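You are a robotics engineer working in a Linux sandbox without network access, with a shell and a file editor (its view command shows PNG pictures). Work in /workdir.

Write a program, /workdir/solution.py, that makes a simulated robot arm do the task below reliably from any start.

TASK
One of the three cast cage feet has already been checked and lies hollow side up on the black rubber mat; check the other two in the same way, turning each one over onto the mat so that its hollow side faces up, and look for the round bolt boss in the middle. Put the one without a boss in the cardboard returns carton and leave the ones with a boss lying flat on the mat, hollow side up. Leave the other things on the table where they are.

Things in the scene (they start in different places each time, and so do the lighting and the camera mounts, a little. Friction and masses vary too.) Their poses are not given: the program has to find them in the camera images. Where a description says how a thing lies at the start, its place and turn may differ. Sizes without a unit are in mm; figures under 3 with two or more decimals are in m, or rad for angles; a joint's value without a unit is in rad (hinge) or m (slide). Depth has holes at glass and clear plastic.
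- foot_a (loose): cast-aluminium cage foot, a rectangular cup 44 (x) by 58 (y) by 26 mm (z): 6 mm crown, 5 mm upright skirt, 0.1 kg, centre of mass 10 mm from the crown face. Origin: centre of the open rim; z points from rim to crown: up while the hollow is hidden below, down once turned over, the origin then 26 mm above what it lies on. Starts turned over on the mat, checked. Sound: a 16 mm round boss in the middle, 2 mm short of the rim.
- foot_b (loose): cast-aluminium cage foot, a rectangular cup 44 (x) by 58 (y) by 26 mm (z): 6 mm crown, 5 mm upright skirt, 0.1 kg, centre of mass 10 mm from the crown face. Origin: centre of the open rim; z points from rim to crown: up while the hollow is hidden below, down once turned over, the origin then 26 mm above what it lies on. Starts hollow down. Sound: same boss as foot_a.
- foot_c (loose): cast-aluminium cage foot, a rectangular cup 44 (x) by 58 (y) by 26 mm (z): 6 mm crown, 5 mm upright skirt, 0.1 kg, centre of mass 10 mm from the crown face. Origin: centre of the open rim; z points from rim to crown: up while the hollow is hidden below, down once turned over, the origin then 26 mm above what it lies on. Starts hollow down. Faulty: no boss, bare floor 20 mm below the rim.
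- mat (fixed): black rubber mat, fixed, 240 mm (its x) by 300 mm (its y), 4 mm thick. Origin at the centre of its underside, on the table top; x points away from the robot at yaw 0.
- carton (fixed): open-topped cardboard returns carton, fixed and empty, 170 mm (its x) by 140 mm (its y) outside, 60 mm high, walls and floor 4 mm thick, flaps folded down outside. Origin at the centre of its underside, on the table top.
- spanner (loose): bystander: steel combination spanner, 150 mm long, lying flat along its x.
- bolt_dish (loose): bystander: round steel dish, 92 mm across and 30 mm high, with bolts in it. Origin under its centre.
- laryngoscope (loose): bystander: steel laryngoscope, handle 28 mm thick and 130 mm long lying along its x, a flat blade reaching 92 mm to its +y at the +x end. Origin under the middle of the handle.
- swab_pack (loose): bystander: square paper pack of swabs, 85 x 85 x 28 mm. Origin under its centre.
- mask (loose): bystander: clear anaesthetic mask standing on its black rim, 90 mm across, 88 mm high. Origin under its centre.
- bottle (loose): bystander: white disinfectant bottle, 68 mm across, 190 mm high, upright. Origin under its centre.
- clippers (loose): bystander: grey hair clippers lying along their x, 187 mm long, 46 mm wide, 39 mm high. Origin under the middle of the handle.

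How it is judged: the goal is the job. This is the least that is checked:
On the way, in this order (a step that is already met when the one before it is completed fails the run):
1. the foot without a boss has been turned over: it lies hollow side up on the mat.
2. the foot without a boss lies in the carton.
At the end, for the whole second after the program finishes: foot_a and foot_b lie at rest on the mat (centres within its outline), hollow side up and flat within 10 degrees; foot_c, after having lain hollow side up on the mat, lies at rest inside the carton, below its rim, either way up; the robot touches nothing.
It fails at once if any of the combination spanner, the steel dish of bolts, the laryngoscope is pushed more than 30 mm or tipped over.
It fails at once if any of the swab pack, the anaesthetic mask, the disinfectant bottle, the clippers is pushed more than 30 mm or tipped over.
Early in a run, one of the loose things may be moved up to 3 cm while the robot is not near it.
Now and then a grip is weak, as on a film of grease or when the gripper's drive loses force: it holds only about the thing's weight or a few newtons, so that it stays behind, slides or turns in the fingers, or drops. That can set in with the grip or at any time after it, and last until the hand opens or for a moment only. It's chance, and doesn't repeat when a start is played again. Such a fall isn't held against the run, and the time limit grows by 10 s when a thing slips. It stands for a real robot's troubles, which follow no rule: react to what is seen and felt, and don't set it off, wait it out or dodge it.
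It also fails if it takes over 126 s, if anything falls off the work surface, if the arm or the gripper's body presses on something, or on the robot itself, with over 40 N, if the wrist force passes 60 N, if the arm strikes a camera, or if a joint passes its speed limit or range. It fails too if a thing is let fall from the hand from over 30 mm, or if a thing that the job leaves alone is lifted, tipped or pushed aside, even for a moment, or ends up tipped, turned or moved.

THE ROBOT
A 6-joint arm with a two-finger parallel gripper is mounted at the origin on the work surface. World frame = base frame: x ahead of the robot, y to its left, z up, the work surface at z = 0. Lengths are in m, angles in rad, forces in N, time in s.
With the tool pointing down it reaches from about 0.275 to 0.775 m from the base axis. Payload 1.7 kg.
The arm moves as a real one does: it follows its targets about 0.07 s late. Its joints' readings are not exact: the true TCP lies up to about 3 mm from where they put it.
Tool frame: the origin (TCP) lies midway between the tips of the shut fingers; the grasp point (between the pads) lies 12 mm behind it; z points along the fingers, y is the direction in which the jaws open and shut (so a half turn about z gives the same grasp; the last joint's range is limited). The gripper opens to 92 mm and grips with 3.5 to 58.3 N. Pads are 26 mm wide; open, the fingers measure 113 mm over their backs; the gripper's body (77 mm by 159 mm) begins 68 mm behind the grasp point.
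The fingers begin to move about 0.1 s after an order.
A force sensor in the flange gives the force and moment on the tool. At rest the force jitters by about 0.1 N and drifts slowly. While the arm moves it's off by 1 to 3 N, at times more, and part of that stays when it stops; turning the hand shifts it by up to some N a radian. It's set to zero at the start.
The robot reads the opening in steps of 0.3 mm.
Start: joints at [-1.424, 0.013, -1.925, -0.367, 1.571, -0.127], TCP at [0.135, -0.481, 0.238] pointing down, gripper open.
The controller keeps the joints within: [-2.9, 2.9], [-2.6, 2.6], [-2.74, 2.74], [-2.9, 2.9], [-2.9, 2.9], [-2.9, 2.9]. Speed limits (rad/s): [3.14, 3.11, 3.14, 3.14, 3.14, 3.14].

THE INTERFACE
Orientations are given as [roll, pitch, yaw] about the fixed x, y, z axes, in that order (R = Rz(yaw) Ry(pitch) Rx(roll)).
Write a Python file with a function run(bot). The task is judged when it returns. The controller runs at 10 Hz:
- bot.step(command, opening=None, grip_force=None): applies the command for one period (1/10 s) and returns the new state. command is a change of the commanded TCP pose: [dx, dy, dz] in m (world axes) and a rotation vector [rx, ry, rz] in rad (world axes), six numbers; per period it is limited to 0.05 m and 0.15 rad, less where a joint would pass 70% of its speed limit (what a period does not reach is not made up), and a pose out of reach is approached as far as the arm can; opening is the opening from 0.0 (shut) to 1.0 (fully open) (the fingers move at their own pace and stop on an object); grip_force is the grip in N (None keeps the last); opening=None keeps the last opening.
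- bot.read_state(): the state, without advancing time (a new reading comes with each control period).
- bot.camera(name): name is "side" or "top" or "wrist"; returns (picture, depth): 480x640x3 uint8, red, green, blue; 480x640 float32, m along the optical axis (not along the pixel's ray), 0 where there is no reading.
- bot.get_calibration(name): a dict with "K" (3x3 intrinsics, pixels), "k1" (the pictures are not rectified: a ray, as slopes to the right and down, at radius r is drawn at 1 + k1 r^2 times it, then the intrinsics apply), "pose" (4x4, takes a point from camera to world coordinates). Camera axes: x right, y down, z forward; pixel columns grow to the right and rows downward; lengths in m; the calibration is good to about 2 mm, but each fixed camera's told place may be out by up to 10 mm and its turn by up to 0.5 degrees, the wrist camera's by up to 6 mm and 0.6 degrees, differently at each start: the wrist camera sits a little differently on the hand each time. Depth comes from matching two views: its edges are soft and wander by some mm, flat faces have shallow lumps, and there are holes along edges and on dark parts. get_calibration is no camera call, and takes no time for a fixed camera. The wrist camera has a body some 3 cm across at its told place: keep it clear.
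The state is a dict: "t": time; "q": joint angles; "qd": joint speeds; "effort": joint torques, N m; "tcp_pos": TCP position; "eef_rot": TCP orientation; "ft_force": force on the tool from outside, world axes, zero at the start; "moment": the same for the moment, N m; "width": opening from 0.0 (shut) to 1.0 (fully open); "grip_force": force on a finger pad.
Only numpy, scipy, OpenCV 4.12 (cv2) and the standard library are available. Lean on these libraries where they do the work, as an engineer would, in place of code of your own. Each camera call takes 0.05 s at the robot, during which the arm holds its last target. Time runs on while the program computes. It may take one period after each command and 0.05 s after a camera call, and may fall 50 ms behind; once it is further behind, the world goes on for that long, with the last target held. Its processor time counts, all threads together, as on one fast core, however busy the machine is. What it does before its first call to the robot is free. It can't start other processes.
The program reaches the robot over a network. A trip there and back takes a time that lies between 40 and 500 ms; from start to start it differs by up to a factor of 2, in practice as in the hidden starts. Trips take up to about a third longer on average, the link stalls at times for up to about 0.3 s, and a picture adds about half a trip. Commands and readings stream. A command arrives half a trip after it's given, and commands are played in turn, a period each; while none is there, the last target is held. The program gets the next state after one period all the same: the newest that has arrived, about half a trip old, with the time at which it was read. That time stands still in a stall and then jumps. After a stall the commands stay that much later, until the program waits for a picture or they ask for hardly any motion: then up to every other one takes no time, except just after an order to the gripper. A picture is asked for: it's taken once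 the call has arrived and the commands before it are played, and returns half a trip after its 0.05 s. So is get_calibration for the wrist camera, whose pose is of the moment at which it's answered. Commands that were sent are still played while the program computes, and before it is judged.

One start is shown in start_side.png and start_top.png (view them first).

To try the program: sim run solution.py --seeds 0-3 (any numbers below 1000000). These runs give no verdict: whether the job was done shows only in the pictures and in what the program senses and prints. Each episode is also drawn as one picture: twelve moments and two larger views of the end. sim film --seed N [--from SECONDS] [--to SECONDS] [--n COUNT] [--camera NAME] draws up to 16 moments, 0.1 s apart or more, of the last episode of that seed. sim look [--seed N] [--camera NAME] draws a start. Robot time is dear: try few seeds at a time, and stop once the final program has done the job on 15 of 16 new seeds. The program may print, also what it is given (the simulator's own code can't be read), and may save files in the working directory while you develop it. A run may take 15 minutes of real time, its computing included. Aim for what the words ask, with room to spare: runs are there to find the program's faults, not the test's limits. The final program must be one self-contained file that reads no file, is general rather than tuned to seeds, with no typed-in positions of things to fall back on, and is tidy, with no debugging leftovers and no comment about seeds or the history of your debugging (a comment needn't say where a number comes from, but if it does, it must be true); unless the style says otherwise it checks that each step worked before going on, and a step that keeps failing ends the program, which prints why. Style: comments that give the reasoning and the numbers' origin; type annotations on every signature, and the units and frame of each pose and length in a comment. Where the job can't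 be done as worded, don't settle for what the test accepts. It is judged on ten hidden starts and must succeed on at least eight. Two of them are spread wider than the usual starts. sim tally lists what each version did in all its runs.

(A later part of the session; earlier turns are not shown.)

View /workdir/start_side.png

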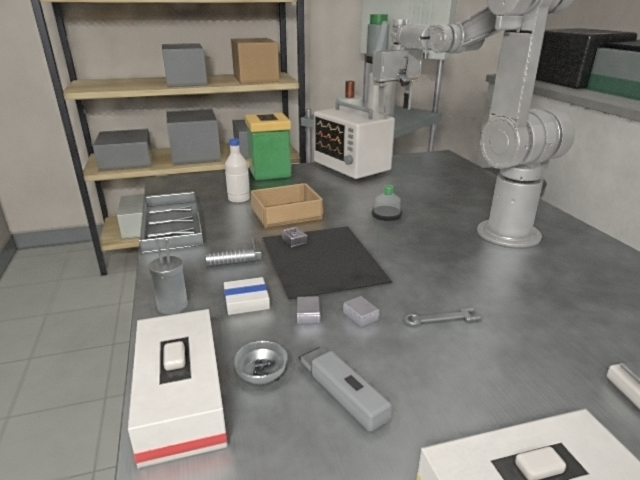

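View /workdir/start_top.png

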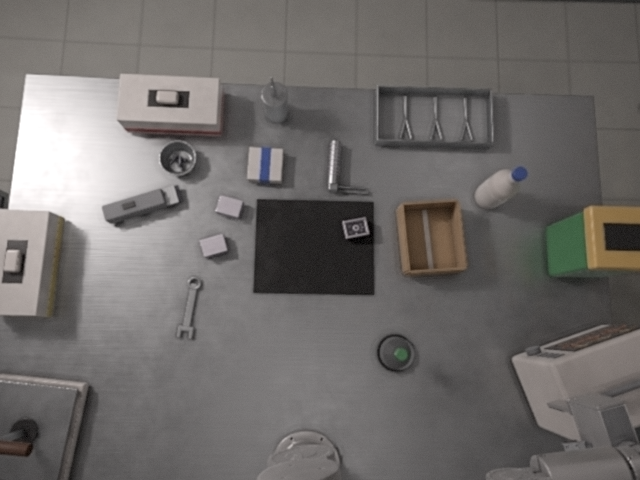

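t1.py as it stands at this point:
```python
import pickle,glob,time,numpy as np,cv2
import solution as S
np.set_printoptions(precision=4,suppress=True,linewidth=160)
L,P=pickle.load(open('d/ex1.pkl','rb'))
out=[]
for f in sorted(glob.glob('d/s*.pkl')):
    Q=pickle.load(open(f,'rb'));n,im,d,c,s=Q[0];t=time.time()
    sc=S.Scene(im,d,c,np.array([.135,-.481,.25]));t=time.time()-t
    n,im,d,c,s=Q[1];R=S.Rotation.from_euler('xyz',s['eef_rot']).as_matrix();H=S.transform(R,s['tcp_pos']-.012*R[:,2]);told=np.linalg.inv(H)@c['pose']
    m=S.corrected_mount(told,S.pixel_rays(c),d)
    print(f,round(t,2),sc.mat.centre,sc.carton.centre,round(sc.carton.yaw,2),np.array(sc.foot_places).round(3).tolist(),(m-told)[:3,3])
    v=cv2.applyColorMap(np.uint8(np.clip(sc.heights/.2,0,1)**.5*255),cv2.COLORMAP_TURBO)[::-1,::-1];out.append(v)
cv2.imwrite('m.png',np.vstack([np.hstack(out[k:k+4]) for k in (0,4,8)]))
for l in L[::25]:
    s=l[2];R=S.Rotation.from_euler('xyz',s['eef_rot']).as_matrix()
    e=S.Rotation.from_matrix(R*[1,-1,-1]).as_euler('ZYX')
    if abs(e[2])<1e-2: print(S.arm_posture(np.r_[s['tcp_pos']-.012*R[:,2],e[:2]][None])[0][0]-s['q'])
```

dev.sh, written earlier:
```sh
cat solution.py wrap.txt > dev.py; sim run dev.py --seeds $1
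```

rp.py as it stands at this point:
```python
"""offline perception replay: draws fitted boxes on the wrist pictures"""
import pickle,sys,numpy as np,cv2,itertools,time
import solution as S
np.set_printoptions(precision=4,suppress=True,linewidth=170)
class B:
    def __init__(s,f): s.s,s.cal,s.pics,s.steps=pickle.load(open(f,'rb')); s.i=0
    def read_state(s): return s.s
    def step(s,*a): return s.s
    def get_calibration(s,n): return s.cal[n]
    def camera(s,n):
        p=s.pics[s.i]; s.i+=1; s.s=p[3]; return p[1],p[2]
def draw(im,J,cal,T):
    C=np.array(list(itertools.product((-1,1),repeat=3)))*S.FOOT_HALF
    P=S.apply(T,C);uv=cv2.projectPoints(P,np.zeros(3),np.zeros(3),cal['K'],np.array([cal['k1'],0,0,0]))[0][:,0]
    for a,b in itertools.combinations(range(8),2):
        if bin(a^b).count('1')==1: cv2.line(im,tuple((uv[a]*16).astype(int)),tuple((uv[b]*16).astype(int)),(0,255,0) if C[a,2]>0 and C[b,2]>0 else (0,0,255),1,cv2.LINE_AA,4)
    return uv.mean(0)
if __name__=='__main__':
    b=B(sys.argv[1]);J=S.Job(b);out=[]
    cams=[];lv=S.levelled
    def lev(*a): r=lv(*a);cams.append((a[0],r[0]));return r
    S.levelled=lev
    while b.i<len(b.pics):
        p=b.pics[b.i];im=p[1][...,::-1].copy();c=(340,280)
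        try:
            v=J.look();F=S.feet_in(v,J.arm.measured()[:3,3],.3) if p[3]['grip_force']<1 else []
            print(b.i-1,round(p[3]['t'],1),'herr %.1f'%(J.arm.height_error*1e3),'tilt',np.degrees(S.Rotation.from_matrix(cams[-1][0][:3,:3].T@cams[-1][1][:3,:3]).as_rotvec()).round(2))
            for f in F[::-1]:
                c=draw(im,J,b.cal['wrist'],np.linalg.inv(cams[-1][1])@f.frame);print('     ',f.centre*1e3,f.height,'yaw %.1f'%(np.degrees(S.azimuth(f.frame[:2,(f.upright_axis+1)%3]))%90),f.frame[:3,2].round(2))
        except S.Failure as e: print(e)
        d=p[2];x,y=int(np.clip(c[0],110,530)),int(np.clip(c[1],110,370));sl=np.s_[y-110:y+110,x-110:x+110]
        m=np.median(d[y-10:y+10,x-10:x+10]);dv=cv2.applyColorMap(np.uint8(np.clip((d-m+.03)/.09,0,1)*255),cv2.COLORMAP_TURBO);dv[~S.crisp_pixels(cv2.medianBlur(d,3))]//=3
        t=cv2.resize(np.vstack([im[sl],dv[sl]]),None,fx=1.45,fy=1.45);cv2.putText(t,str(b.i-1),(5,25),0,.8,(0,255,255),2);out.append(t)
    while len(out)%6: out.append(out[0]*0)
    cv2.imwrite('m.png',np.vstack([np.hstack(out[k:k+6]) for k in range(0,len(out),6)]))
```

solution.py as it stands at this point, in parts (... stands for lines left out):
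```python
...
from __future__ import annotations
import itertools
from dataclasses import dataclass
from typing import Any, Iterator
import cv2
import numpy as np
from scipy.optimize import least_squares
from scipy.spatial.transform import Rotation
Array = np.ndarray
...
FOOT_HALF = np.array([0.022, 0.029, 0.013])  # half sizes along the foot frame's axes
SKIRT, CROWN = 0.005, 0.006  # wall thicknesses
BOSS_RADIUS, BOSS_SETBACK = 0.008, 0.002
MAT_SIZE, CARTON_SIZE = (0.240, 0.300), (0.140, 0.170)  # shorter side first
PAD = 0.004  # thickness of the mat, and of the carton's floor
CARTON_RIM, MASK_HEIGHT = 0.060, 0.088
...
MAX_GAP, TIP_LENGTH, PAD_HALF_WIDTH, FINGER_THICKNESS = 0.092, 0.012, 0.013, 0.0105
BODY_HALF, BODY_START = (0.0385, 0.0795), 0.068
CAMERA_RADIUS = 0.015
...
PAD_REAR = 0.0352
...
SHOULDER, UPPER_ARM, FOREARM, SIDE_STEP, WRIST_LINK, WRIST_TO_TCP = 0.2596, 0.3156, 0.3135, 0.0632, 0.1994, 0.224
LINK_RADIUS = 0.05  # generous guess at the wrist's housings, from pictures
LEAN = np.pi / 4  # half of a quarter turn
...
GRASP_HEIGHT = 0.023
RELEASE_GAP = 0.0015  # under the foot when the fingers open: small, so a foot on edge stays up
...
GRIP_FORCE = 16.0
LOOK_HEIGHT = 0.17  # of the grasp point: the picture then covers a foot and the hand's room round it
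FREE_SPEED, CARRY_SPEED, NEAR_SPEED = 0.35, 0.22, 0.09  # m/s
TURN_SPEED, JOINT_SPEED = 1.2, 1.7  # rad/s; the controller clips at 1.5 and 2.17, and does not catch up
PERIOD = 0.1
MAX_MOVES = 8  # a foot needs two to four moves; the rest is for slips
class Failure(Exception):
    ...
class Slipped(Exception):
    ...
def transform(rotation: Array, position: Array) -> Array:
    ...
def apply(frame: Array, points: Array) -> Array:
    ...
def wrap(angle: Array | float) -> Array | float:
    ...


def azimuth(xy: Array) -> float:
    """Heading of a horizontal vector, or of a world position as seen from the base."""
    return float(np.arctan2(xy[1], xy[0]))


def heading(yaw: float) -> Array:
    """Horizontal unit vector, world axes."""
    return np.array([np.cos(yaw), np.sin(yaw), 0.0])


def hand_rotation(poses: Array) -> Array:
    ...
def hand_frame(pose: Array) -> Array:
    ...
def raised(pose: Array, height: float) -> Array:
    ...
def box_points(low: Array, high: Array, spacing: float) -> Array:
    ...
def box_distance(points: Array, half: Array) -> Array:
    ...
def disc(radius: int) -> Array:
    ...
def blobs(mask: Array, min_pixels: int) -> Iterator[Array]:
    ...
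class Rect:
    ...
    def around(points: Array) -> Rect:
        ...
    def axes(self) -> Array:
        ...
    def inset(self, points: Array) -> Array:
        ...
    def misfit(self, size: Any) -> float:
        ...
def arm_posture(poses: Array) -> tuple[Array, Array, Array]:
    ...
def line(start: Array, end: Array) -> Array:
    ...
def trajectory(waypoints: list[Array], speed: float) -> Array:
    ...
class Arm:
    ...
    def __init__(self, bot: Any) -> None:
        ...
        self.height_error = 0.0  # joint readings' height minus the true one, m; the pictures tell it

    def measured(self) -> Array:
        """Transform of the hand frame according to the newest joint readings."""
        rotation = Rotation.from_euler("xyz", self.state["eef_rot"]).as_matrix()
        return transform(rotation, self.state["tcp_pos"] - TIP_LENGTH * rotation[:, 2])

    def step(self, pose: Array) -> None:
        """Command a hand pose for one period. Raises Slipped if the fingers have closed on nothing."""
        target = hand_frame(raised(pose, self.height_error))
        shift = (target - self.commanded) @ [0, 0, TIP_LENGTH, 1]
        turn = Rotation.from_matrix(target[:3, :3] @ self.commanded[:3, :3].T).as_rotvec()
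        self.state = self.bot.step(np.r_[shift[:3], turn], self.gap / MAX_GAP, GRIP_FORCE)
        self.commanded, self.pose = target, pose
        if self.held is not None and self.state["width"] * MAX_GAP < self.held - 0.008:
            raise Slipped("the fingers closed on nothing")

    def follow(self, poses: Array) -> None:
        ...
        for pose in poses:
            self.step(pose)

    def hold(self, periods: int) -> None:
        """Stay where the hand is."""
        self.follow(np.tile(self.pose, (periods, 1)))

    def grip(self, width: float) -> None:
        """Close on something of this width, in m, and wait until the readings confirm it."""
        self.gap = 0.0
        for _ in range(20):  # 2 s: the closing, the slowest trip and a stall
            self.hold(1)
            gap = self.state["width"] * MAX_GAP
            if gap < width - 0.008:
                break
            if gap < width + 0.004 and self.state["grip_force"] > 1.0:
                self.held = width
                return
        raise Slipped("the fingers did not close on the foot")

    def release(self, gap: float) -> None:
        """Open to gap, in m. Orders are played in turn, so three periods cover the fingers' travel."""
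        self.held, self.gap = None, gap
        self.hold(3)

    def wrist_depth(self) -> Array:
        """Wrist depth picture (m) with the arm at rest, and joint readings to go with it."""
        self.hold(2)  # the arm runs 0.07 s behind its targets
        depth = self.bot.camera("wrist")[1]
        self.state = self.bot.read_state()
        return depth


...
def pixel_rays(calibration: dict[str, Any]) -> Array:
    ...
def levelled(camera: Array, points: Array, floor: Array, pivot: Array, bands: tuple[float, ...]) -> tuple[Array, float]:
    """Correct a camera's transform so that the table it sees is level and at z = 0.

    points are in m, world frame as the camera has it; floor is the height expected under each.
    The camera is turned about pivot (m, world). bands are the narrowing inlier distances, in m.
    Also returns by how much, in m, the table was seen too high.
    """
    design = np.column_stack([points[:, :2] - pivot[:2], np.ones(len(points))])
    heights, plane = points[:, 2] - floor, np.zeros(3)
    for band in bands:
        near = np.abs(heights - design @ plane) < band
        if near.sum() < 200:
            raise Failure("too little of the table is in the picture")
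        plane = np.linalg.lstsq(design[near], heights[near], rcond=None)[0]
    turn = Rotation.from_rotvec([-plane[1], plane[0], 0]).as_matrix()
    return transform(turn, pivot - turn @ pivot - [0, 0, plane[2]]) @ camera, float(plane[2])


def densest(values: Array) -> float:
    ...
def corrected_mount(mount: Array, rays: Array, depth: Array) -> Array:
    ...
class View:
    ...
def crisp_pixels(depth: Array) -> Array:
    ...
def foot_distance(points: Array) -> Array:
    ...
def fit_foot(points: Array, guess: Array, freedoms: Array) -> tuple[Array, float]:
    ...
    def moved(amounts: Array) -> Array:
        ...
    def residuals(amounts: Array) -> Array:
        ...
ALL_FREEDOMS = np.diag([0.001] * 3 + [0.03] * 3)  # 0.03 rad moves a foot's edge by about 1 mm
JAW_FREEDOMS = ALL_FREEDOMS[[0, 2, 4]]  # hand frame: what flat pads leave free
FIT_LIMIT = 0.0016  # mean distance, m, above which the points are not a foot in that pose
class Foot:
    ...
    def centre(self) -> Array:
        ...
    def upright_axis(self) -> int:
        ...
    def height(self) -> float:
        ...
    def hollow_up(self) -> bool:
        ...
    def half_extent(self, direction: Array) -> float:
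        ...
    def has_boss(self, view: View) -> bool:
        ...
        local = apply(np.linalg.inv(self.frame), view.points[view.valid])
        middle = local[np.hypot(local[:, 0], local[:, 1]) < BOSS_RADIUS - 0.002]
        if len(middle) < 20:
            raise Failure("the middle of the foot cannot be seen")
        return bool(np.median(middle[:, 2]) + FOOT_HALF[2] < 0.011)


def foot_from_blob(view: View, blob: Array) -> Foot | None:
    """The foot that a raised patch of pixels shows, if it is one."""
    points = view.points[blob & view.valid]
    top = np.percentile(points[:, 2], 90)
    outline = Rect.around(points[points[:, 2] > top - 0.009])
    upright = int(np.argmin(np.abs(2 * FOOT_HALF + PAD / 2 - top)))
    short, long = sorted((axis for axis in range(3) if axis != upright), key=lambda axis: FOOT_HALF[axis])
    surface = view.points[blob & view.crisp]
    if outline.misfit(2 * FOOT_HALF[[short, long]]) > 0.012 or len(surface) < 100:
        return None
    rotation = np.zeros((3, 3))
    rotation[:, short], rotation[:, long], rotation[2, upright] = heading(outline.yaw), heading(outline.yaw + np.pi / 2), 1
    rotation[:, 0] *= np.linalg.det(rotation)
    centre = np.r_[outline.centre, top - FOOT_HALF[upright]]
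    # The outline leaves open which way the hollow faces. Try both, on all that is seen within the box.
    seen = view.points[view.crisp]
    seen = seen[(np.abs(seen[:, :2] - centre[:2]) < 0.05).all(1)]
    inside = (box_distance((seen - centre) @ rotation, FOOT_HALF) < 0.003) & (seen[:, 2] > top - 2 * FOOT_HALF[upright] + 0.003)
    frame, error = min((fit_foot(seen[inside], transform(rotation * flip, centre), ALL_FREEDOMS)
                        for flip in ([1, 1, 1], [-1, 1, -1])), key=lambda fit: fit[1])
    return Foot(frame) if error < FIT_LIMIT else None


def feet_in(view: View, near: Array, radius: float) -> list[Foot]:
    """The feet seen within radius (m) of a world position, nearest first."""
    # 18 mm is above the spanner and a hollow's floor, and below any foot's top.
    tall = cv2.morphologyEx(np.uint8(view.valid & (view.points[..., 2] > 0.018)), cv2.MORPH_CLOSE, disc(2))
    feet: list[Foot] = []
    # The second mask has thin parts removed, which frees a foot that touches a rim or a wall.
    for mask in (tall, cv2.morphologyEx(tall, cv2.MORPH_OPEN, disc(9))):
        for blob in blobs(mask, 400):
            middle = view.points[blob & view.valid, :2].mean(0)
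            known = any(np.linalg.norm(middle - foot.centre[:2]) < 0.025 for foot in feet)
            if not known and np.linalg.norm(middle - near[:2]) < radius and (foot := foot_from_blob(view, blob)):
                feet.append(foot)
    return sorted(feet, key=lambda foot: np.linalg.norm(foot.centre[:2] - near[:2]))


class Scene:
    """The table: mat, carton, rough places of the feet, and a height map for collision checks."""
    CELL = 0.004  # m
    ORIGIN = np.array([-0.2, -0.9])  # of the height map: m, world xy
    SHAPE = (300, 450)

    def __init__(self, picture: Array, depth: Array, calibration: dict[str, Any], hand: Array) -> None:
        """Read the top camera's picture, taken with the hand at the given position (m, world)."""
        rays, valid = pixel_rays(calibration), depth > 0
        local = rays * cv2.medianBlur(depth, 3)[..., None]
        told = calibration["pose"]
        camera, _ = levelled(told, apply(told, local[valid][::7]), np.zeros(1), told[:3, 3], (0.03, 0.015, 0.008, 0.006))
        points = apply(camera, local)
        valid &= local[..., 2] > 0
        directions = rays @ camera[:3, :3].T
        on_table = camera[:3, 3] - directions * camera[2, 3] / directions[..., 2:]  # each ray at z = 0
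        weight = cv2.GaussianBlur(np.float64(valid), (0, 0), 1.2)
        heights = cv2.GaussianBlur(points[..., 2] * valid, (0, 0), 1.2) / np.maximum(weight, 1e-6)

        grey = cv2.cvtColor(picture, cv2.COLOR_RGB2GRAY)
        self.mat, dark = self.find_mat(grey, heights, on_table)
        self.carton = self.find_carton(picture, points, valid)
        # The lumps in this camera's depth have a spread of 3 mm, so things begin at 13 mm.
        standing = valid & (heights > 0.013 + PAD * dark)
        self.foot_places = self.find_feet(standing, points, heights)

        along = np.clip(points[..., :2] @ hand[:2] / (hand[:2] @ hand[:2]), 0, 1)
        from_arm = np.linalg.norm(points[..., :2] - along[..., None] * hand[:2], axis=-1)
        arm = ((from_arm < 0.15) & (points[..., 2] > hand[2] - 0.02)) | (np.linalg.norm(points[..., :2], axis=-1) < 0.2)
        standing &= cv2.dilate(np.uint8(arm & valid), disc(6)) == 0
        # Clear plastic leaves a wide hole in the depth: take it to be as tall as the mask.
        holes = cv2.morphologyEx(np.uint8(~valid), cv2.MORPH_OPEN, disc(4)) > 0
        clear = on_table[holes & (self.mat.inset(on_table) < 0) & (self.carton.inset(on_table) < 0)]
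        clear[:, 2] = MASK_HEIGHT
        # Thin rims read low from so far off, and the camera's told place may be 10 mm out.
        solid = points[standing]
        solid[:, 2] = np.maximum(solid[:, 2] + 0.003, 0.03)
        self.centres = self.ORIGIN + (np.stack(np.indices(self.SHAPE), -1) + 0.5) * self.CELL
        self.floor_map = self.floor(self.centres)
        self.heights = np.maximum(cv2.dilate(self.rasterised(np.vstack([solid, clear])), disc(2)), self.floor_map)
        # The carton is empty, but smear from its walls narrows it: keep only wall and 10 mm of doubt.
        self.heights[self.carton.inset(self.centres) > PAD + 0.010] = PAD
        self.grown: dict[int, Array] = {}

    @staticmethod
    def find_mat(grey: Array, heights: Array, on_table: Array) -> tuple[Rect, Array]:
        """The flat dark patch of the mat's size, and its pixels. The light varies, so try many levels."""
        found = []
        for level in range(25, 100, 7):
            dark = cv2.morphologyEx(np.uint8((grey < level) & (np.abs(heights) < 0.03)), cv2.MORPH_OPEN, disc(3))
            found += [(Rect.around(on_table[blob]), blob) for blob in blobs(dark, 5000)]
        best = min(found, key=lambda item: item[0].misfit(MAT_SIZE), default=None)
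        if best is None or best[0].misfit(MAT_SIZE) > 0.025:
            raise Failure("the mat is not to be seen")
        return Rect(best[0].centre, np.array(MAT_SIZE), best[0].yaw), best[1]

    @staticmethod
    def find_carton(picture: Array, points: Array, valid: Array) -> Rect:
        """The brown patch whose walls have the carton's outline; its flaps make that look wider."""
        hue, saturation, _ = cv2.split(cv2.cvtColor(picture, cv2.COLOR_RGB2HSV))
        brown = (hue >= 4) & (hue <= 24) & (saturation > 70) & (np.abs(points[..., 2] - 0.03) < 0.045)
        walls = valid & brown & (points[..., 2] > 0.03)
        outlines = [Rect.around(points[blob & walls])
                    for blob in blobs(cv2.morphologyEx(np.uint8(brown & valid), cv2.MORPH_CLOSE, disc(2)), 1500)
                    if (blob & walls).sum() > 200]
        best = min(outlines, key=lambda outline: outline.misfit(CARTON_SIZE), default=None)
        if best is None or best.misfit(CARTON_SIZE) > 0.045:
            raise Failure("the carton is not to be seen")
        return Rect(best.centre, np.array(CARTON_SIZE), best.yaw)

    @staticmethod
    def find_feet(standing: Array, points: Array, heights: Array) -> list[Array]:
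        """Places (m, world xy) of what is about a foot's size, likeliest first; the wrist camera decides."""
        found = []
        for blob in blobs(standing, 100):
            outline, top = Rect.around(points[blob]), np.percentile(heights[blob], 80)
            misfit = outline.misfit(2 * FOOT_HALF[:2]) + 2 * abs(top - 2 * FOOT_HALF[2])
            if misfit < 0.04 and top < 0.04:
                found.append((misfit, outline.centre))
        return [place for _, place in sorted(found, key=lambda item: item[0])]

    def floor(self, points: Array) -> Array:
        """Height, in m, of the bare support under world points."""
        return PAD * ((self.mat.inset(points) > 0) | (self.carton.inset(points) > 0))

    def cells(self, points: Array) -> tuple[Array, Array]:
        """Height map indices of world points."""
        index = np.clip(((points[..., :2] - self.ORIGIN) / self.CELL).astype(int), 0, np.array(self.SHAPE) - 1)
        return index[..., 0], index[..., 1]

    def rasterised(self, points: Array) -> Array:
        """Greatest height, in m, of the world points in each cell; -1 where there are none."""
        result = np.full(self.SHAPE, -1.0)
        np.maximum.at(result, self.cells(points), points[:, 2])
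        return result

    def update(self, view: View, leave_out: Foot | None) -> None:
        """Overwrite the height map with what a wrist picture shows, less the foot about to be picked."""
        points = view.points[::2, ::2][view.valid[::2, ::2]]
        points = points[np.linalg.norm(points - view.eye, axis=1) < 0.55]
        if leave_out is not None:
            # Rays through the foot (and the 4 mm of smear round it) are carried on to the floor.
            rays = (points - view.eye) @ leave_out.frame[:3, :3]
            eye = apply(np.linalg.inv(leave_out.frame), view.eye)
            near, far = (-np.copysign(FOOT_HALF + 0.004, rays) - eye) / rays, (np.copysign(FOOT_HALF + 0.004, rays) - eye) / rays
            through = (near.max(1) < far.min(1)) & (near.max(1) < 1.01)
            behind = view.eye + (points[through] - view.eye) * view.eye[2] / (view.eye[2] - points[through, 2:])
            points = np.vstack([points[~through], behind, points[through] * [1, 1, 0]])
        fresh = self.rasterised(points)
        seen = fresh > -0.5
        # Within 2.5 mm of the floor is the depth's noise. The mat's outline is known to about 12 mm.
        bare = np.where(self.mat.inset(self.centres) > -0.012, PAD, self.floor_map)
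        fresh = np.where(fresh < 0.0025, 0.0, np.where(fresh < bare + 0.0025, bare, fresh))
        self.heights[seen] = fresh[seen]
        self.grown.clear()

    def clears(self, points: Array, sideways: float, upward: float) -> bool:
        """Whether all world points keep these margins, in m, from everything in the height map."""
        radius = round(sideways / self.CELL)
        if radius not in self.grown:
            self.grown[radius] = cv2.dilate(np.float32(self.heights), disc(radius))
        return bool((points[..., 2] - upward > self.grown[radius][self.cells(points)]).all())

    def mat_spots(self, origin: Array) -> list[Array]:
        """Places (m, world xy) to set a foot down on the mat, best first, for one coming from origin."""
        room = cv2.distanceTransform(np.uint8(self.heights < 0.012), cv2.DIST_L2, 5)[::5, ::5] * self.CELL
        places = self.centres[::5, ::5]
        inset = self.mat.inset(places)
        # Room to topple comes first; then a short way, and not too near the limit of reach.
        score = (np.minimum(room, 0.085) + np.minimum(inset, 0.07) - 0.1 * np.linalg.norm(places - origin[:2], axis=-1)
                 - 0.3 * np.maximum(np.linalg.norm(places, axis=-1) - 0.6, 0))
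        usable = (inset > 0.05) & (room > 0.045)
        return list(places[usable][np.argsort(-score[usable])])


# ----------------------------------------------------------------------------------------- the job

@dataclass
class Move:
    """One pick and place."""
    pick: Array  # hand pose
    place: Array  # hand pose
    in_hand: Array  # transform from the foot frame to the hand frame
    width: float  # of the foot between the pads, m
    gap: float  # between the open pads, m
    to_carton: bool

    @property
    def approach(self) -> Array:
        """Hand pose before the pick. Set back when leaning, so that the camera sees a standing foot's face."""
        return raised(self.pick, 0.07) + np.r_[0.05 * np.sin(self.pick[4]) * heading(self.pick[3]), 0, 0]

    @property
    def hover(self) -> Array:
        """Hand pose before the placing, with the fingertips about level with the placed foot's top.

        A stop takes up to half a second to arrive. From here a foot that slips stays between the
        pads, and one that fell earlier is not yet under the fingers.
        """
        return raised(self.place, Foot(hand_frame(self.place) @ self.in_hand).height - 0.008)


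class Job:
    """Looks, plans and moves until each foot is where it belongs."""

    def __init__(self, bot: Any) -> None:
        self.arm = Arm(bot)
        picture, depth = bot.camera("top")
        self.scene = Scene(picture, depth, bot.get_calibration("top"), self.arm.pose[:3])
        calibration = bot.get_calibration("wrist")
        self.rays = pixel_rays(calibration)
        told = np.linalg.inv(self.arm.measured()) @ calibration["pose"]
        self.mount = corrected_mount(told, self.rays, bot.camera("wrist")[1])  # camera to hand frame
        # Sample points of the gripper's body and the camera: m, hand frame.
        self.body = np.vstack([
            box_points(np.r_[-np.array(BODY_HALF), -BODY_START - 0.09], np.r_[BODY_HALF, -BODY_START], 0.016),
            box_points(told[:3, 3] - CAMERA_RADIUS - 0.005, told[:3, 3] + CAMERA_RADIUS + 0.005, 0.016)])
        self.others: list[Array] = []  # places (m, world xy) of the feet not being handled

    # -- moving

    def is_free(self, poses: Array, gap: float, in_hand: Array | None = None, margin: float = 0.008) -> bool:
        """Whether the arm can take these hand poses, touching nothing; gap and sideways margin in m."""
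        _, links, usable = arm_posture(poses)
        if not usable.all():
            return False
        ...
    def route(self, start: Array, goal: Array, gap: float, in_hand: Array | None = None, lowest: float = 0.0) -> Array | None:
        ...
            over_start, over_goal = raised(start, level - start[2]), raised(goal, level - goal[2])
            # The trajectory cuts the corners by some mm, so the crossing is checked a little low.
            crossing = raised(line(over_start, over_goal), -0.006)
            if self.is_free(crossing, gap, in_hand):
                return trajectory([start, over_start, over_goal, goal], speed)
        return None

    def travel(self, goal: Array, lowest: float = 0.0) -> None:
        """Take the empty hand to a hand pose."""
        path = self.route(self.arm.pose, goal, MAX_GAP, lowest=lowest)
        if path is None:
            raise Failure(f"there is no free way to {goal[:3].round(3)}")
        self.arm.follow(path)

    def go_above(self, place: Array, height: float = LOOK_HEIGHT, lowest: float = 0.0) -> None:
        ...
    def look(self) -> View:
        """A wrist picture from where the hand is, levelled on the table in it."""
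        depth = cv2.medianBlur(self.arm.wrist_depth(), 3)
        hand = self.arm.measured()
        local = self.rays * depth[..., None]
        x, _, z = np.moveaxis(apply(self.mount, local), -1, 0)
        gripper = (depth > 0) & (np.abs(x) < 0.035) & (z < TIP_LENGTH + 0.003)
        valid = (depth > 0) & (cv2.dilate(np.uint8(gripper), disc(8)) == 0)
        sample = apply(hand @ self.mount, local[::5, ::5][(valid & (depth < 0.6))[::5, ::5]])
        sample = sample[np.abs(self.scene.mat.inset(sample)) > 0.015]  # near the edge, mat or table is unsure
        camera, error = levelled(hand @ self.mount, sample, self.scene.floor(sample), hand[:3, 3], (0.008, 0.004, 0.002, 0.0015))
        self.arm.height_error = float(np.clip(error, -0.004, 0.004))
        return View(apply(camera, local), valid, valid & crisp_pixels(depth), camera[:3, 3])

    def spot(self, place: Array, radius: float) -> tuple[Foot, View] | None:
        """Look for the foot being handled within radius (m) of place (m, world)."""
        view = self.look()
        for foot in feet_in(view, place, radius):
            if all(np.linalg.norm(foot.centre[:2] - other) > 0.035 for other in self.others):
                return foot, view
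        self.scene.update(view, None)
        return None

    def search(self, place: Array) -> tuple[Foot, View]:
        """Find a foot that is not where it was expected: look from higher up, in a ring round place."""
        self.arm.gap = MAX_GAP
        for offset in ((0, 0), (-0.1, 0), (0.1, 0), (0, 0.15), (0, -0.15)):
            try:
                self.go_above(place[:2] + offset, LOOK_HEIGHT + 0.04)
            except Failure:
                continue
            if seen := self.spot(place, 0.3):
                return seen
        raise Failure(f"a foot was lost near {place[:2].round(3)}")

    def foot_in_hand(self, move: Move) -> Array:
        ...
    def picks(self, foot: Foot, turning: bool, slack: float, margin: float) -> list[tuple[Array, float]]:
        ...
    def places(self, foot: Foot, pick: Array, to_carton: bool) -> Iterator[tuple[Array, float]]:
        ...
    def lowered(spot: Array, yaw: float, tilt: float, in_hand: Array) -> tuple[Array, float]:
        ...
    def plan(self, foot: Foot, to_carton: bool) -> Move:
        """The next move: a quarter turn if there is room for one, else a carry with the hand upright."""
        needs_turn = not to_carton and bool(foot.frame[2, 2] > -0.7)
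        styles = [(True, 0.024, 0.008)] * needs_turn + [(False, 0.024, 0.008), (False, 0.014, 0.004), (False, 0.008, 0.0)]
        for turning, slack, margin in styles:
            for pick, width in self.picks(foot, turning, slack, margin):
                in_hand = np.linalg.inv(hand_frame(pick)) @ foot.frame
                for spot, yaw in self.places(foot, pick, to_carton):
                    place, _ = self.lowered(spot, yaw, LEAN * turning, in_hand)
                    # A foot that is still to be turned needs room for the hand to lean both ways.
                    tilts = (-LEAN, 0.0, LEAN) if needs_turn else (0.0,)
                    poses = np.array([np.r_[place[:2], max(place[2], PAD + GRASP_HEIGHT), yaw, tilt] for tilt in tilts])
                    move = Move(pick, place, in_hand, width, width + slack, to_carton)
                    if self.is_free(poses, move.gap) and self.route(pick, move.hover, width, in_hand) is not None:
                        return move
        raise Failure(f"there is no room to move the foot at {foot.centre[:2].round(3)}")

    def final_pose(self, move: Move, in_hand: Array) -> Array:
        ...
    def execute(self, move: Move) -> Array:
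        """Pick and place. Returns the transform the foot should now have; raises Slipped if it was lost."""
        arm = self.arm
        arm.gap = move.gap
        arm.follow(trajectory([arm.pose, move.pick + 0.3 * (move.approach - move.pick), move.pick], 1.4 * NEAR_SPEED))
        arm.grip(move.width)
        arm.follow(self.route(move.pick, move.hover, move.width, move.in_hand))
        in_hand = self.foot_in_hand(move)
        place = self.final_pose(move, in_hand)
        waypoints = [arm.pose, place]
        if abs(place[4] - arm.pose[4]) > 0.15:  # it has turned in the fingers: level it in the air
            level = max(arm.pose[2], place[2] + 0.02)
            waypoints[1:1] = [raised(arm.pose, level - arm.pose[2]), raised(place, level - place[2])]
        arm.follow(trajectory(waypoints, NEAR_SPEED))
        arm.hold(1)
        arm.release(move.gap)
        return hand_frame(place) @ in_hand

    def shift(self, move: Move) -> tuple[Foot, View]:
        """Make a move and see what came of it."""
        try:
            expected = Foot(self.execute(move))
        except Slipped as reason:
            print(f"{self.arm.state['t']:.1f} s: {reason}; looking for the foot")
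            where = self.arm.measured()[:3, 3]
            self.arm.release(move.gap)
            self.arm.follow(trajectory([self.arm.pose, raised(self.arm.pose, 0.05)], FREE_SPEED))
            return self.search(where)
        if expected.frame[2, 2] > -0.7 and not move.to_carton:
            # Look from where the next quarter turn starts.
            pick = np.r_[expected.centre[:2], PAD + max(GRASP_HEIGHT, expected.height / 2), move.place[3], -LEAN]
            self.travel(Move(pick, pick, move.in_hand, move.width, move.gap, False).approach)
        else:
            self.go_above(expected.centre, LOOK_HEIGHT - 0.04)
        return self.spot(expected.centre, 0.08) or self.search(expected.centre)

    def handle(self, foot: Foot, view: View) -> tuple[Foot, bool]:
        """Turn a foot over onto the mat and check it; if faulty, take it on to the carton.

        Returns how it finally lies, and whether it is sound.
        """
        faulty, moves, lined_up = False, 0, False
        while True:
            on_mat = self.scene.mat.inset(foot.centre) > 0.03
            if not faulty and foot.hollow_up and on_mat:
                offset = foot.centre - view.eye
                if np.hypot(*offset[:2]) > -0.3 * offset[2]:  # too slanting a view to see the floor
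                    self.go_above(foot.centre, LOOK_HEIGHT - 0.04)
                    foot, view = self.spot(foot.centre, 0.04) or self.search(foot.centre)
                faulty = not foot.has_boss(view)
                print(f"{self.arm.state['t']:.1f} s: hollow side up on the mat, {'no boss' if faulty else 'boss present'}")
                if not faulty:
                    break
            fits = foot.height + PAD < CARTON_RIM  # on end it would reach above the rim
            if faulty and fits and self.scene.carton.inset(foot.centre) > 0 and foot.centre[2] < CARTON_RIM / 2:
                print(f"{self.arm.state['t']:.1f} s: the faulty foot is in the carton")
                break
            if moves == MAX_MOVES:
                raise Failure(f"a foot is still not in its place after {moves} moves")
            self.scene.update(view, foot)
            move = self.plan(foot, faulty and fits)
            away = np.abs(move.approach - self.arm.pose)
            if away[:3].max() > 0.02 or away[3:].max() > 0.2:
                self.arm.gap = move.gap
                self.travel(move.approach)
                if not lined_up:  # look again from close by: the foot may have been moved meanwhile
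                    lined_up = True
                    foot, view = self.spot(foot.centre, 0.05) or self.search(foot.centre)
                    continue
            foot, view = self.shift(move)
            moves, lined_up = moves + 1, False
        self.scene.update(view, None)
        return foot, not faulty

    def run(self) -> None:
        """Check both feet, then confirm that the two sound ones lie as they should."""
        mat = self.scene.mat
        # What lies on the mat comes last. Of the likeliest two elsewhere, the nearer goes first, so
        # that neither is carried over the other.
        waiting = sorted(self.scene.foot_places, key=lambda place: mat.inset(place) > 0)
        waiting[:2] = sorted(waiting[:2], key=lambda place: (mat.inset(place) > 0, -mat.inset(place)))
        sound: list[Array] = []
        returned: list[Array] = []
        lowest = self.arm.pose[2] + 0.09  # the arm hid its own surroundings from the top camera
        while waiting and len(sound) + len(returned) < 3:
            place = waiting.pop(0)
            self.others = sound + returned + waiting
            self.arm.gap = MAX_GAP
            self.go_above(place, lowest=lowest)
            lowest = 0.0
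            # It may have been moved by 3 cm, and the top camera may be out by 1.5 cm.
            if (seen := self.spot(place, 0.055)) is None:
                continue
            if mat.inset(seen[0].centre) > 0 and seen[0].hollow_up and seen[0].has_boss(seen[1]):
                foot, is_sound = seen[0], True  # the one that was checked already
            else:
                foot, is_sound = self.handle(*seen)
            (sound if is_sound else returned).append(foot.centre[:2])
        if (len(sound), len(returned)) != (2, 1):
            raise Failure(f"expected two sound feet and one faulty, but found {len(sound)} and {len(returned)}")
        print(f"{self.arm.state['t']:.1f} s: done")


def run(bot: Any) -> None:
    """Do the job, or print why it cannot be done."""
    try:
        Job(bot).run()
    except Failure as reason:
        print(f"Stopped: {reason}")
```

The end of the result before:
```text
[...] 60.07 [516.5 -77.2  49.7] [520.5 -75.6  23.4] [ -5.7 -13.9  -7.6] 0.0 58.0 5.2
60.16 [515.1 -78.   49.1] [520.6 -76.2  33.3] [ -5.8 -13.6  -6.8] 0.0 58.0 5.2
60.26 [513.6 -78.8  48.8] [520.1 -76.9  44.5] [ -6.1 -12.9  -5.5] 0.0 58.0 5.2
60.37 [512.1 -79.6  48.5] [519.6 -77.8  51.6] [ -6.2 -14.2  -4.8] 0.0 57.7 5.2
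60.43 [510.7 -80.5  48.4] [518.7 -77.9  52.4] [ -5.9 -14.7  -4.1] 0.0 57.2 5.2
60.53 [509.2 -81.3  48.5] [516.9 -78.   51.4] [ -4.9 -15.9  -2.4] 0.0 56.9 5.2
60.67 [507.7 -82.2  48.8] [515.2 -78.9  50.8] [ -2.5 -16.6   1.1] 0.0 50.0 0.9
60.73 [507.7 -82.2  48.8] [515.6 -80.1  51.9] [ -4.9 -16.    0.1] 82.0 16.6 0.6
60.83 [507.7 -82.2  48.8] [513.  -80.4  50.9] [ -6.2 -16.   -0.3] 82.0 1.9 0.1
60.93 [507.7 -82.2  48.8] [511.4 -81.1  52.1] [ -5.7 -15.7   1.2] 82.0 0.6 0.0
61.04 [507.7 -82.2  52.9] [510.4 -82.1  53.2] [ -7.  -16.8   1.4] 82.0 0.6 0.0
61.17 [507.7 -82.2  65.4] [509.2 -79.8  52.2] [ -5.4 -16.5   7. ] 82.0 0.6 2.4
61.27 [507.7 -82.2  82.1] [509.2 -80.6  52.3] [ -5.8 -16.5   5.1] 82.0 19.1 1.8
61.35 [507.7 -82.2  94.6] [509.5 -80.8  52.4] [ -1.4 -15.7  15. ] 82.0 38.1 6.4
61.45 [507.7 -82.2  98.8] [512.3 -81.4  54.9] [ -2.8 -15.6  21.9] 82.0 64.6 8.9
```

```bash
cd /workdir; python3 - <<'E'
s=open('solution.py').read()
def rep(a,b):
    global s
    assert s.count(a)==1,(s.count(a),a)
    s=s.replace(a,b)
def between(a,b,new):
    global s
    i=s.index(a);j=s.index(b,i);s=s[:i]+new+s[j:]

between("    def grip(self","    def release(",'''    def grip(self, width: float) -> bool:
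        """Close on something of this width, in m. Returns whether the readings confirm it."""
        self.gap = 0.0
        for _ in range(20):  # 2 s: the closing, the slowest trip and a stall
            self.hold(1)
            if self.measured_gap() < width - 0.008:
                break
            if self.measured_gap() < width + 0.004 and self.state["grip_force"] > 0.2:
                self.held = width
                return True
        return False

''')
rep('''    def step(self, pose''','''    def measured_gap(self) -> float:
        """Distance between the pads, in m, according to the newest reading."""
        return self.state["width"] * MAX_GAP

    def step(self, pose''')
rep('self.state["width"] * MAX_GAP < self.held','self.measured_gap() < self.held')
rep("self.hold(2)  # the arm runs 0.07 s behind its targets","self.hold(3)  # the arm runs 0.07 s behind its targets, and sways a little as it stops")

between("def foot_from_blob","class Scene",'''def foot_from_blob(view: View, blob: Array) -> Foot | None:
    """The foot that a raised patch of pixels shows, if it is one."""
    points, surface = view.points[blob & view.valid], view.points[blob & view.crisp]
    if len(surface) < 100 or blob[[0, -1]].any() or blob[:, [0, -1]].any():
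        return None  # what runs out of the picture may be part of something larger
    top = np.percentile(points[:, 2], 90)
    outline = Rect.around(points[points[:, 2] > top - 0.009])
    upright = int(np.argmin(np.abs(2 * FOOT_HALF + PAD / 2 - top)))
    short, long = sorted((axis for axis in range(3) if axis != upright), key=lambda axis: FOOT_HALF[axis])
    bottom = top - 2 * FOOT_HALF[upright]
    if outline.misfit(2 * FOOT_HALF[[short, long]]) > 0.010 or not -0.004 < bottom < 0.010:
        return None
    rotation = np.zeros((3, 3))
    rotation[:, short], rotation[:, long] = heading(outline.yaw), heading(outline.yaw + np.pi / 2)
    rotation[2, upright] = 1
    rotation[:, 0] *= np.linalg.det(rotation)
    centre = np.r_[outline.centre, (top + bottom) / 2]
    # The outline leaves open which way the hollow faces. Try both, on all that is seen within the box.
    seen = view.points[view.crisp]
    seen = seen[(np.abs(seen[:, :2] - centre[:2]) < 0.05).all(1) & (seen[:, 2] > bottom + 0.003)]
    seen = seen[box_distance((seen - centre) @ rotation, FOOT_HALF) < 0.003]
    frame, error = min((fit_foot(seen, transform(rotation * flip, centre), ALL_FREEDOMS)
                        for flip in ([1, 1, 1], [-1, 1, -1])), key=lambda fit: fit[1])
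    beyond = box_distance(apply(np.linalg.inv(frame), surface), FOOT_HALF) > 0.004
    return Foot(frame) if error < FIT_LIMIT and beyond.mean() < 0.1 else None


def feet_in(view: View, near: Array) -> list[Foot]:
    """The feet in a picture, those nearest a world position (m) first."""
    # 18 mm is above the spanner and a hollow's floor, and below any foot's top.
    tall = cv2.morphologyEx(np.uint8(view.valid & (view.points[..., 2] > 0.018)), cv2.MORPH_CLOSE, disc(2))
    feet: list[Foot] = []
    # The second mask has thin parts removed, which frees a foot that touches a rim or a wall.
    for mask in (tall, cv2.morphologyEx(tall, cv2.MORPH_OPEN, disc(9))):
        for blob in blobs(mask, 400):
            middle = view.points[blob & view.valid].mean(0)
            if all(apart(middle, foot.centre) > 0.025 for foot in feet) and (foot := foot_from_blob(view, blob)):
                feet.append(foot)
    return sorted(feet, key=lambda foot: apart(foot.centre, near))


''')
rep('''def heading(yaw''','''def apart(a: Array, b: Array) -> float:
    """Horizontal distance, in m, between two world positions."""
    return float(np.linalg.norm(a[:2] - b[:2]))


def heading(yaw''')
between('''        """Places (m, world xy) of what is about''',"    def floor(",'''        """Places (m, world xy) of all that is low and in reach, most like a foot first; the wrist camera decides."""
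        found = []
        for blob in blobs(standing, 100):
            outline, top = Rect.around(points[blob]), np.percentile(heights[blob], 80)
            if top < 0.045 and 0.25 < np.linalg.norm(outline.centre) < 0.8:
                found.append((outline.misfit(2 * FOOT_HALF[:2]) + 2 * abs(top - 2 * FOOT_HALF[2]), outline.centre))
        return [place for _, place in sorted(found, key=lambda item: item[0])]

''')
rep('''        self.others: list[Array] = []  # places (m, world xy) of the feet not being handled
''','''        self.others: list[Array] = []  # places (m, world xy) of the feet not being handled
        self.height_errors = [0.0]  # m, one from each picture of the table
        self.slips = 0
''')
rep('''        self.arm.height_error = float(np.clip(error, -0.004, 0.004))
''','''        self.height_errors.append(error)
        self.arm.height_error = float(np.median(self.height_errors))  # one picture alone may catch a sway
''')
rep('''        if near.sum() < 200:
            raise Failure("too little of the table is in the picture")
''','''        if near.sum() < 200:  # too little of the table has a reading
            break
''')
between('''        view = self.look()
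        for foot in feet_in''',"    def search",'''        view = self.look()
        for foot in feet_in(view, place):
            distance = apart(foot.centre, place)
            # Another foot's place may be 5 cm out: 3 cm if it was moved, the rest from the top camera.
            if distance < radius and all(apart(foot.centre, other) > min(distance, 0.05) for other in self.others):
                return foot, view
        self.scene.update(view, None)
        return None

''')
rep('''    @property
    def hover''','''    @property
    def lowest_carry(self) -> float:
        """Height (m, world) of the grasp point at which shut fingers pass over the foot, should it fall."""
        tallest = max(Foot(hand_frame(pose) @ self.in_hand).height for pose in (self.pick, self.place))
        return PAD + tallest + GRASP_HEIGHT

    @property
    def hover''')
rep('''                    if self.is_free(poses, move.gap) and self.route(pick, move.hover, width, in_hand) is not None:
''','''                    if self.is_free(poses, move.gap) and self.carry_route(move) is not None:
''')
rep('''    def travel(self''','''    def carry_route(self, move: Move) -> Array | None:
        """Trajectory of a move, from the pick to just above the placing."""
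        return self.route(move.pick, move.hover, move.width, move.in_hand, move.lowest_carry)

    def travel(self''')
rep('''        arm.grip(move.width)
        arm.follow(self.route(move.pick, move.hover, move.width, move.in_hand))
''','''        if not arm.grip(move.width):
            arm.release(move.gap)
            raise Slipped("the fingers did not close on the foot")
        arm.follow(self.carry_route(move))
''')
between('''            where = self.arm.measured()''','''        if expected.frame''','''            return self.recover(move)
''')
rep('''    def shift(self''','''    def recover(self, move: Move) -> tuple[Foot, View]:
        """Get clear after a slip and find the foot again."""
        arm = self.arm
        self.slips += 1
        where = arm.measured()[:3, 3]  # m, world
        arm.held = None
        # Up first: the fingers may have shut just over the foot, and would sweep it aside as they open.
        arm.follow(trajectory([arm.pose, raised(arm.pose, 0.04)], FREE_SPEED))
        if arm.gap == 0 and arm.measured_gap() > 0.003:  # caught again somehow: it must not fall from here
            self.travel(raised(move.place, 0.012))
            arm.release(move.gap)
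            where = move.place[:3]
        return self.search(where)

    def shift(self''')
between('''            on_mat = self.scene''','''            fits =''','''            if not faulty and foot.hollow_up and self.scene.mat.inset(foot.centre) > 0.03:
                if apart(foot.centre, view.eye) > 0.3 * view.eye[2]:  # too slanting a view into the hollow
                    self.go_above(foot.centre, LOOK_HEIGHT - 0.04)
                    foot, view = self.spot(foot.centre, 0.04) or self.search(foot.centre)
                faulty = not foot.has_boss(view)
                self.say(f"hollow side up on the mat, {'no boss' if faulty else 'boss present'}")
                if not faulty:
                    break
''')
rep('''print(f"{self.arm.state['t']:.1f} s: the faulty foot is in the carton")''','''self.say("the faulty foot is in the carton")''')
rep('''print(f"{self.arm.state['t']:.1f} s: {reason}; looking for the foot")''','''self.say(f"{reason}; looking for the foot")''')
rep('''    # -- moving
''','''    def say(self, message: str) -> None:
        """Report progress."""
        print(f"{self.arm.state['t']:5.1f} s: {message}")

    # -- moving
''')
between('''    def run(self)''','''def run(bot''','''    def run(self) -> None:
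        """Visit the likely places until all three feet have been seen to lie as they should."""
        mat = self.scene.mat
        on_mat = [place for place in self.scene.foot_places if mat.inset(place) > 0]
        elsewhere = [place for place in self.scene.foot_places if mat.inset(place) <= 0]
        # The foot nearer the mat goes first, so that neither is carried over the other.
        waiting = sorted(elsewhere[:2], key=lambda place: -mat.inset(place)) + on_mat + elsewhere[2:]
        sound: list[Array] = []  # m, world xy, like the places that wait
        returned: list[Array] = []
        lowest = self.arm.pose[2] + 0.09  # the arm hid its own surroundings from the top camera
        while waiting and (left := 3 - len(sound) - len(returned)):
            place = waiting.pop(0)
            self.others = sound + returned + waiting[:left - 1]
            self.arm.gap = MAX_GAP
            self.go_above(place, lowest=lowest)
            lowest = 0.0
            if (seen := self.spot(place, 0.15)) is None:
                continue
            foot, view = seen
            for neighbour in feet_in(view, place):  # feet that the top camera ran together with something
                if all(apart(neighbour.centre, known) > 0.04 for known in self.others + [foot.centre]):
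                    waiting.insert(0, neighbour.centre[:2])
                    self.others.append(neighbour.centre[:2])
            slips, is_sound = self.slips, True
            if not (mat.inset(foot.centre) > 0 and foot.hollow_up and foot.has_boss(view)):
                foot, is_sound = self.handle(foot, view)
            if self.slips > slips:  # a falling foot may have struck a finished one: see those again
                waiting, sound = sound + waiting, []
            (sound if is_sound else returned).append(foot.centre[:2])
        if (len(sound), len(returned)) != (2, 1):
            raise Failure(f"expected two sound feet and one faulty, but found {len(sound)} and {len(returned)}")
        self.say("done")


''')
open('solution.py','w').write(s)
E
sed -i "s/S.feet_in(v,J.arm.measured()\[:3,3\],.3)/S.feet_in(v,J.arm.measured()[:3,3])/; s/J.arm.height_error\*1e3/J.height_errors[-1]*1e3/" rp.py; sed -i "s/s.arm.height_error\*1000/s.height_errors[-1]*1000/" wrap.txt; python3 rp.py d/r3118607.pkl | grep -c yaw; python3 t1.py | head -12|cut -c1-170; sh dev.sh 1-4
```

```text
17
d/s01.pkl 0.37 [ 0.5572 -0.1007] [ 0.4988 -0.3742] 1.45 [[0.474, 0.382], [0.49, 0.138], [0.53, -0.195], [0.745, 0.115], [0.775, -0.074], [0.632, 0.434], [0.503, -0.381], 
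d/s02.pkl 0.28 [0.6407 0.0346] [ 0.5856 -0.3116] 1.54 [[0.487, 0.231], [0.449, 0.096], [0.604, -0.064], [0.696, 0.269], [0.529, 0.405], [0.59, -0.321], [0.109, 0.62]] [0.
d/s03.pkl 0.29 [ 0.5647 -0.1823] [ 0.517  -0.4524] 1.48 [[0.529, 0.421], [0.613, 0.135], [0.602, -0.294], [0.762, 0.073], [0.788, -0.068], [0.637, 0.477], [0.525, -0.46],
d/s04.pkl 0.29 [ 0.4429 -0.0129] [ 0.4741 -0.2949] 1.47 [[0.503, 0.438], [0.476, 0.211], [0.474, -0.115], [0.712, 0.321], [0.723, 0.13], [0.629, 0.009], [0.48, -0.299], [
d/s05.pkl 0.3 [ 0.5581 -0.1252] [ 0.3926 -0.4412] 1.66 [[0.575, 0.405], [0.455, 0.133], [0.592, -0.229], [0.729, 0.101], [0.729, 0.325], [0.788, -0.028], [0.393, -0.449],
d/s06.pkl 0.31 [ 0.5738 -0.073 ] [ 0.4309 -0.3332] 1.47 [[0.554, 0.215], [0.416, 0.322], [0.521, -0.156], [0.748, 0.128], [0.712, 0.284], [0.757, -0.063], [0.664, 0.428],
d/s07.pkl 0.29 [0.5685 0.0203] [ 0.5496 -0.3048] 1.56 [[0.529, 0.254], [0.421, 0.268], [0.587, -0.066], [0.714, 0.309], [0.759, 0.164], [0.781, 0.018], [0.642, 0.435], [0
d/s08.pkl 0.35 [ 0.4669 -0.0887] [ 0.524  -0.4958] 1.56 [[0.365, 0.321], [0.495, 0.219], [0.434, -0.18], [0.727, 0.127], [0.709, 0.314], [0.716, -0.042], [0.6, 0.475], [0
d/s09.pkl 0.31 [ 0.5813 -0.0476] [ 0.4927 -0.4687] 1.68 [[0.376, 0.288], [0.445, 0.404], [0.536, -0.155], [0.765, -0.011], [0.498, -0.477], [0.123, 0.626]] [ 0.0011 -0.00
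d/s10.pkl 0.33 [ 0.4747 -0.1259] [ 0.4624 -0.4012] 1.65 [[0.541, 0.199], [0.48, 0.335], [0.465, -0.21], [0.733, 0.072], [0.729, 0.309], [0.73, -0.06], [0.623, 0.43], [0.4
d/s11.pkl 0.33 [ 0.588  -0.1736] [ 0.4611 -0.4553] 1.45 [[0.471, 0.088], [0.43, 0.234], [0.633, -0.277], [0.749, 0.108], [0.614, 0.424], [0.463, -0.462], [0.068, 0.625]] 
d/s12.pkl 0.31 [ 0.4847 -0.0839] [ 0.379  -0.3447] 1.45 [[0.536, 0.267], [0.443, 0.231], [0.528, -0.178], [0.702, 0.103], [0.73, -0.006], [0.615, 0.474], [0.383, -0.352],
seed 1: ran (2.86 s, 0.29 s of it while the program computed)
  peaks (forces smoothed over 0.04 s; joint_speed as a share of its limit): {'wrist_N': 0.02, 'joint_speed': 0.0}
  printed:
    Stopped: there is no free way to [0.455 0.216 0.17 ]
    d/r2894076.pkl
seed 2: ran (56.62 s, 1.34 s of it while the program computed)
  peaks (forces smoothed over 0.04 s; joint_speed as a share of its limit): {'wrist_N': 6.66, 'joint_speed': 0.53}
  printed:
        4.7 spot d=[-0.346  -5.0945] c=[0.4899 0.1331 0.0129] crown=[-0. -0.  1.] h=0.026 herr=-1.0
        4.7 plan pick=[ 0.4907  0.1325  0.0229  2.5425 -0.7854] place=[ 0.5223 -0.008   0.0285  1.5363  0.7854] w=0.058 gap=0.082
        8.2 spot d=[-3.402  2.733] c=[0.4865 0.1358 0.0129] crown=[-0.  0.  1.] h=0.026 herr=-0.4
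        8.2 plan pick=[ 0.4873  0.1353  0.0229  2.5444 -0.7854] place=[ 0.5223 -0.008   0.0285  1.5363  0.7854] w=0.058 gap=0.082
       12.6 foot_in_hand d=[-0.4486  0.      1.5021] ang=-0.1 F=16.0
       16.2 spot d=[-0.1781  2.8745] c=[ 0.5218 -0.0151  0.0258] crown=[0.02 1.   0.01] h=0.044 herr=-1.1
       16.2 plan pick=[ 0.5217 -0.025   0.0268  1.5535 -0.7854] place=[ 0.522  -0.017   0.0285  1.5363  0.7854] w=0.058 gap=0.082
       20.5 foot_in_hand d=[0.1518 0.     0.2704] ang=-0.3 F=16.0
       23.4 spot d=[0.9087 1.5954] c=[ 0.5229 -0.0164  0.017 ] crown=[ 0.   -0.01 -1.  ] h=0.026 herr=-1.3
     23.4 s: hollow side up on the mat, no boss
       23.4 plan pick=[ 0.5229 -0.0164  0.027   1.5471  0.    ] place=[ 0.4988 -0.3742  0.0286  1.4452  0.    ] w=0.058 gap=0.082
       24.6 spot d=[-1.0847 -0.0766] c=[ 0.5218 -0.0165  0.017 ] crown=[-0.  0. -1.] h=0.026 herr=-1.3
       24.6 plan pick=[ 0.5218 -0.0165  0.027   1.5355  0.    ] place=[ 0.4988 -0.3742  0.0287  1.4452  0.    ] w=0.058 gap=0.082
       29.4 foot_in_hand d=[ 0.0717  0.     -0.0925] ang=-0.3 F=16.0
       31.8 spot d=[-1.1292  0.8783] c=[ 0.4976 -0.3733  0.0169] crown=[ 0.01  0.   -1.  ] h=0.026 herr=-1.0
     31.8 s: the faulty foot is in the carton
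       35.3 spot d=[ 6.392  25.2843] c=[0.4805 0.4072 0.0129] crown=[ 0.01 -0.    1.  ] h=0.026 herr=-1.8
       35.3 plan pick=[ 0.4814  0.4069  0.0229  2.8838 -0.7854] place=[ 0.5223 -0.008   0.0285  1.5363  0.7854] w=0.058 gap=0.082
       37.6 spot d=[-1.817   1.4664] c=[0.4787 0.4086 0.0128] crown=[-0. -0.  1.] h=0.026 herr=-0.3
       37.6 plan pick=[ 0.4796  0.4083  0.0228  2.8641 -0.7854] place=[ 0.5223 -0.008   0.0285  1.5363  0.7854] w=0.058 gap=0.082
       42.4 foot_in_hand d=[0.318  0.     1.9554] ang=-0.4 F=16.0
       46.0 spot d=[0.3689 3.4897] c=[ 0.5224 -0.0145  0.0258] crown=[0.03 1.   0.01] h=0.044 herr=-1.1
       46.0 plan pick=[ 0.5221 -0.0244  0.0268  1.5411 -0.7854] place=[ 0.522  -0.017   0.0285  1.5363  0.7854] w=0.058 gap=0.082
       50.2 foot_in_hand d=[ 0.4439  0.     -0.3167] ang=-0.3 F=16.0
       53.2 spot d=[0.3123 1.214 ] c=[ 0.5223 -0.0168  0.0169] crown=[-0.  0. -1.] h=0.026 herr=-1.1
     53.2 s: hollow side up on the mat, boss present
       55.0 spot d=[-0.8266  2.7142] c=[ 0.5287 -0.1925  0.017 ] crown=[ 0.02 -0.01 -1.  ] h=0.026 herr=-1.8
     55.0 s: done
    d/r3043436.pkl
seed 3: ran (29.71 s, 0.81 s of it while the program computed)
  peaks (forces smoothed over 0.04 s; joint_speed as a share of its limit): {'wrist_N': 2.56, 'joint_speed': 0.46}
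  printed:
        5.6 spot d=[-2.3262 -0.8592] c=[0.6112 0.1346 0.0128] crown=[0. 0. 1.] h=0.026 herr=0.1
        5.6 plan pick=[ 0.6112  0.1346  0.0228 -1.3137 -0.7854] place=[ 0.58   -0.1278  0.0345 -1.7708  0.7854] w=0.044 gap=0.068
        8.6 spot d=[-0.3059 -2.8508] c=[0.6109 0.1317 0.0128] crown=[ 0.01 -0.01  1.  ] h=0.026 herr=1.5
        8.6 plan pick=[ 0.6109  0.1317  0.0228 -1.2573 -0.7854] place=[ 0.58   -0.1278  0.0346 -1.7708  0.7854] w=0.044 gap=0.068
       13.2 foot_in_hand d=[0.0478 0.     1.3906] ang=-0.1 F=16.0
       17.2 spot d=[-1.1028 -3.0471] c=[ 0.5809 -0.121   0.0329] crown=[-0.17 -0.98 -0.  ] h=0.058 herr=0.6
       17.2 plan pick=[ 0.5826 -0.1113  0.0329 -1.7465 -0.7854] place=[ 0.582  -0.118   0.0285 -1.7708  0.7854] w=0.044 gap=0.068
       22.0 foot_in_hand d=[-0.5984  0.      0.2377] ang=-0.6 F=15.9
       25.1 spot d=[-0.7376 -2.2086] c=[ 0.5813 -0.1202  0.0169] crown=[-0.  0. -1.] h=0.026 herr=-0.4
     25.1 s: hollow side up on the mat, boss present
       28.1 spot d=[-20.827    1.5175] c=[0.5086 0.4228 0.013 ] crown=[-0. -0.  1.] h=0.026 herr=-0.2
       28.1 plan pick=[ 0.5086  0.4228  0.023   1.4631 -0.7854] place=[ 0.5259 -0.2088  0.0345  1.1752  0.7854] w=0.044 gap=0.068
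    Stopped: there is no free way to [0.505 0.388 0.093]
    d/r3169079.pkl
seed 4: ran (2.98 s, 0.24 s of it while the program computed)
  peaks (forces smoothed over 0.04 s; joint_speed as a share of its limit): {'wrist_N': 0.02, 'joint_speed': 0.0}
  printed:
    Stopped: there is no free way to [0.444 0.196 0.17 ]
    d/r2912840.pkl
seed 2 drawn, picture: /workdir/pics/film_31_2.png
seed 3 drawn, picture: /workdir/pics/film_31_3.png
4 run
```

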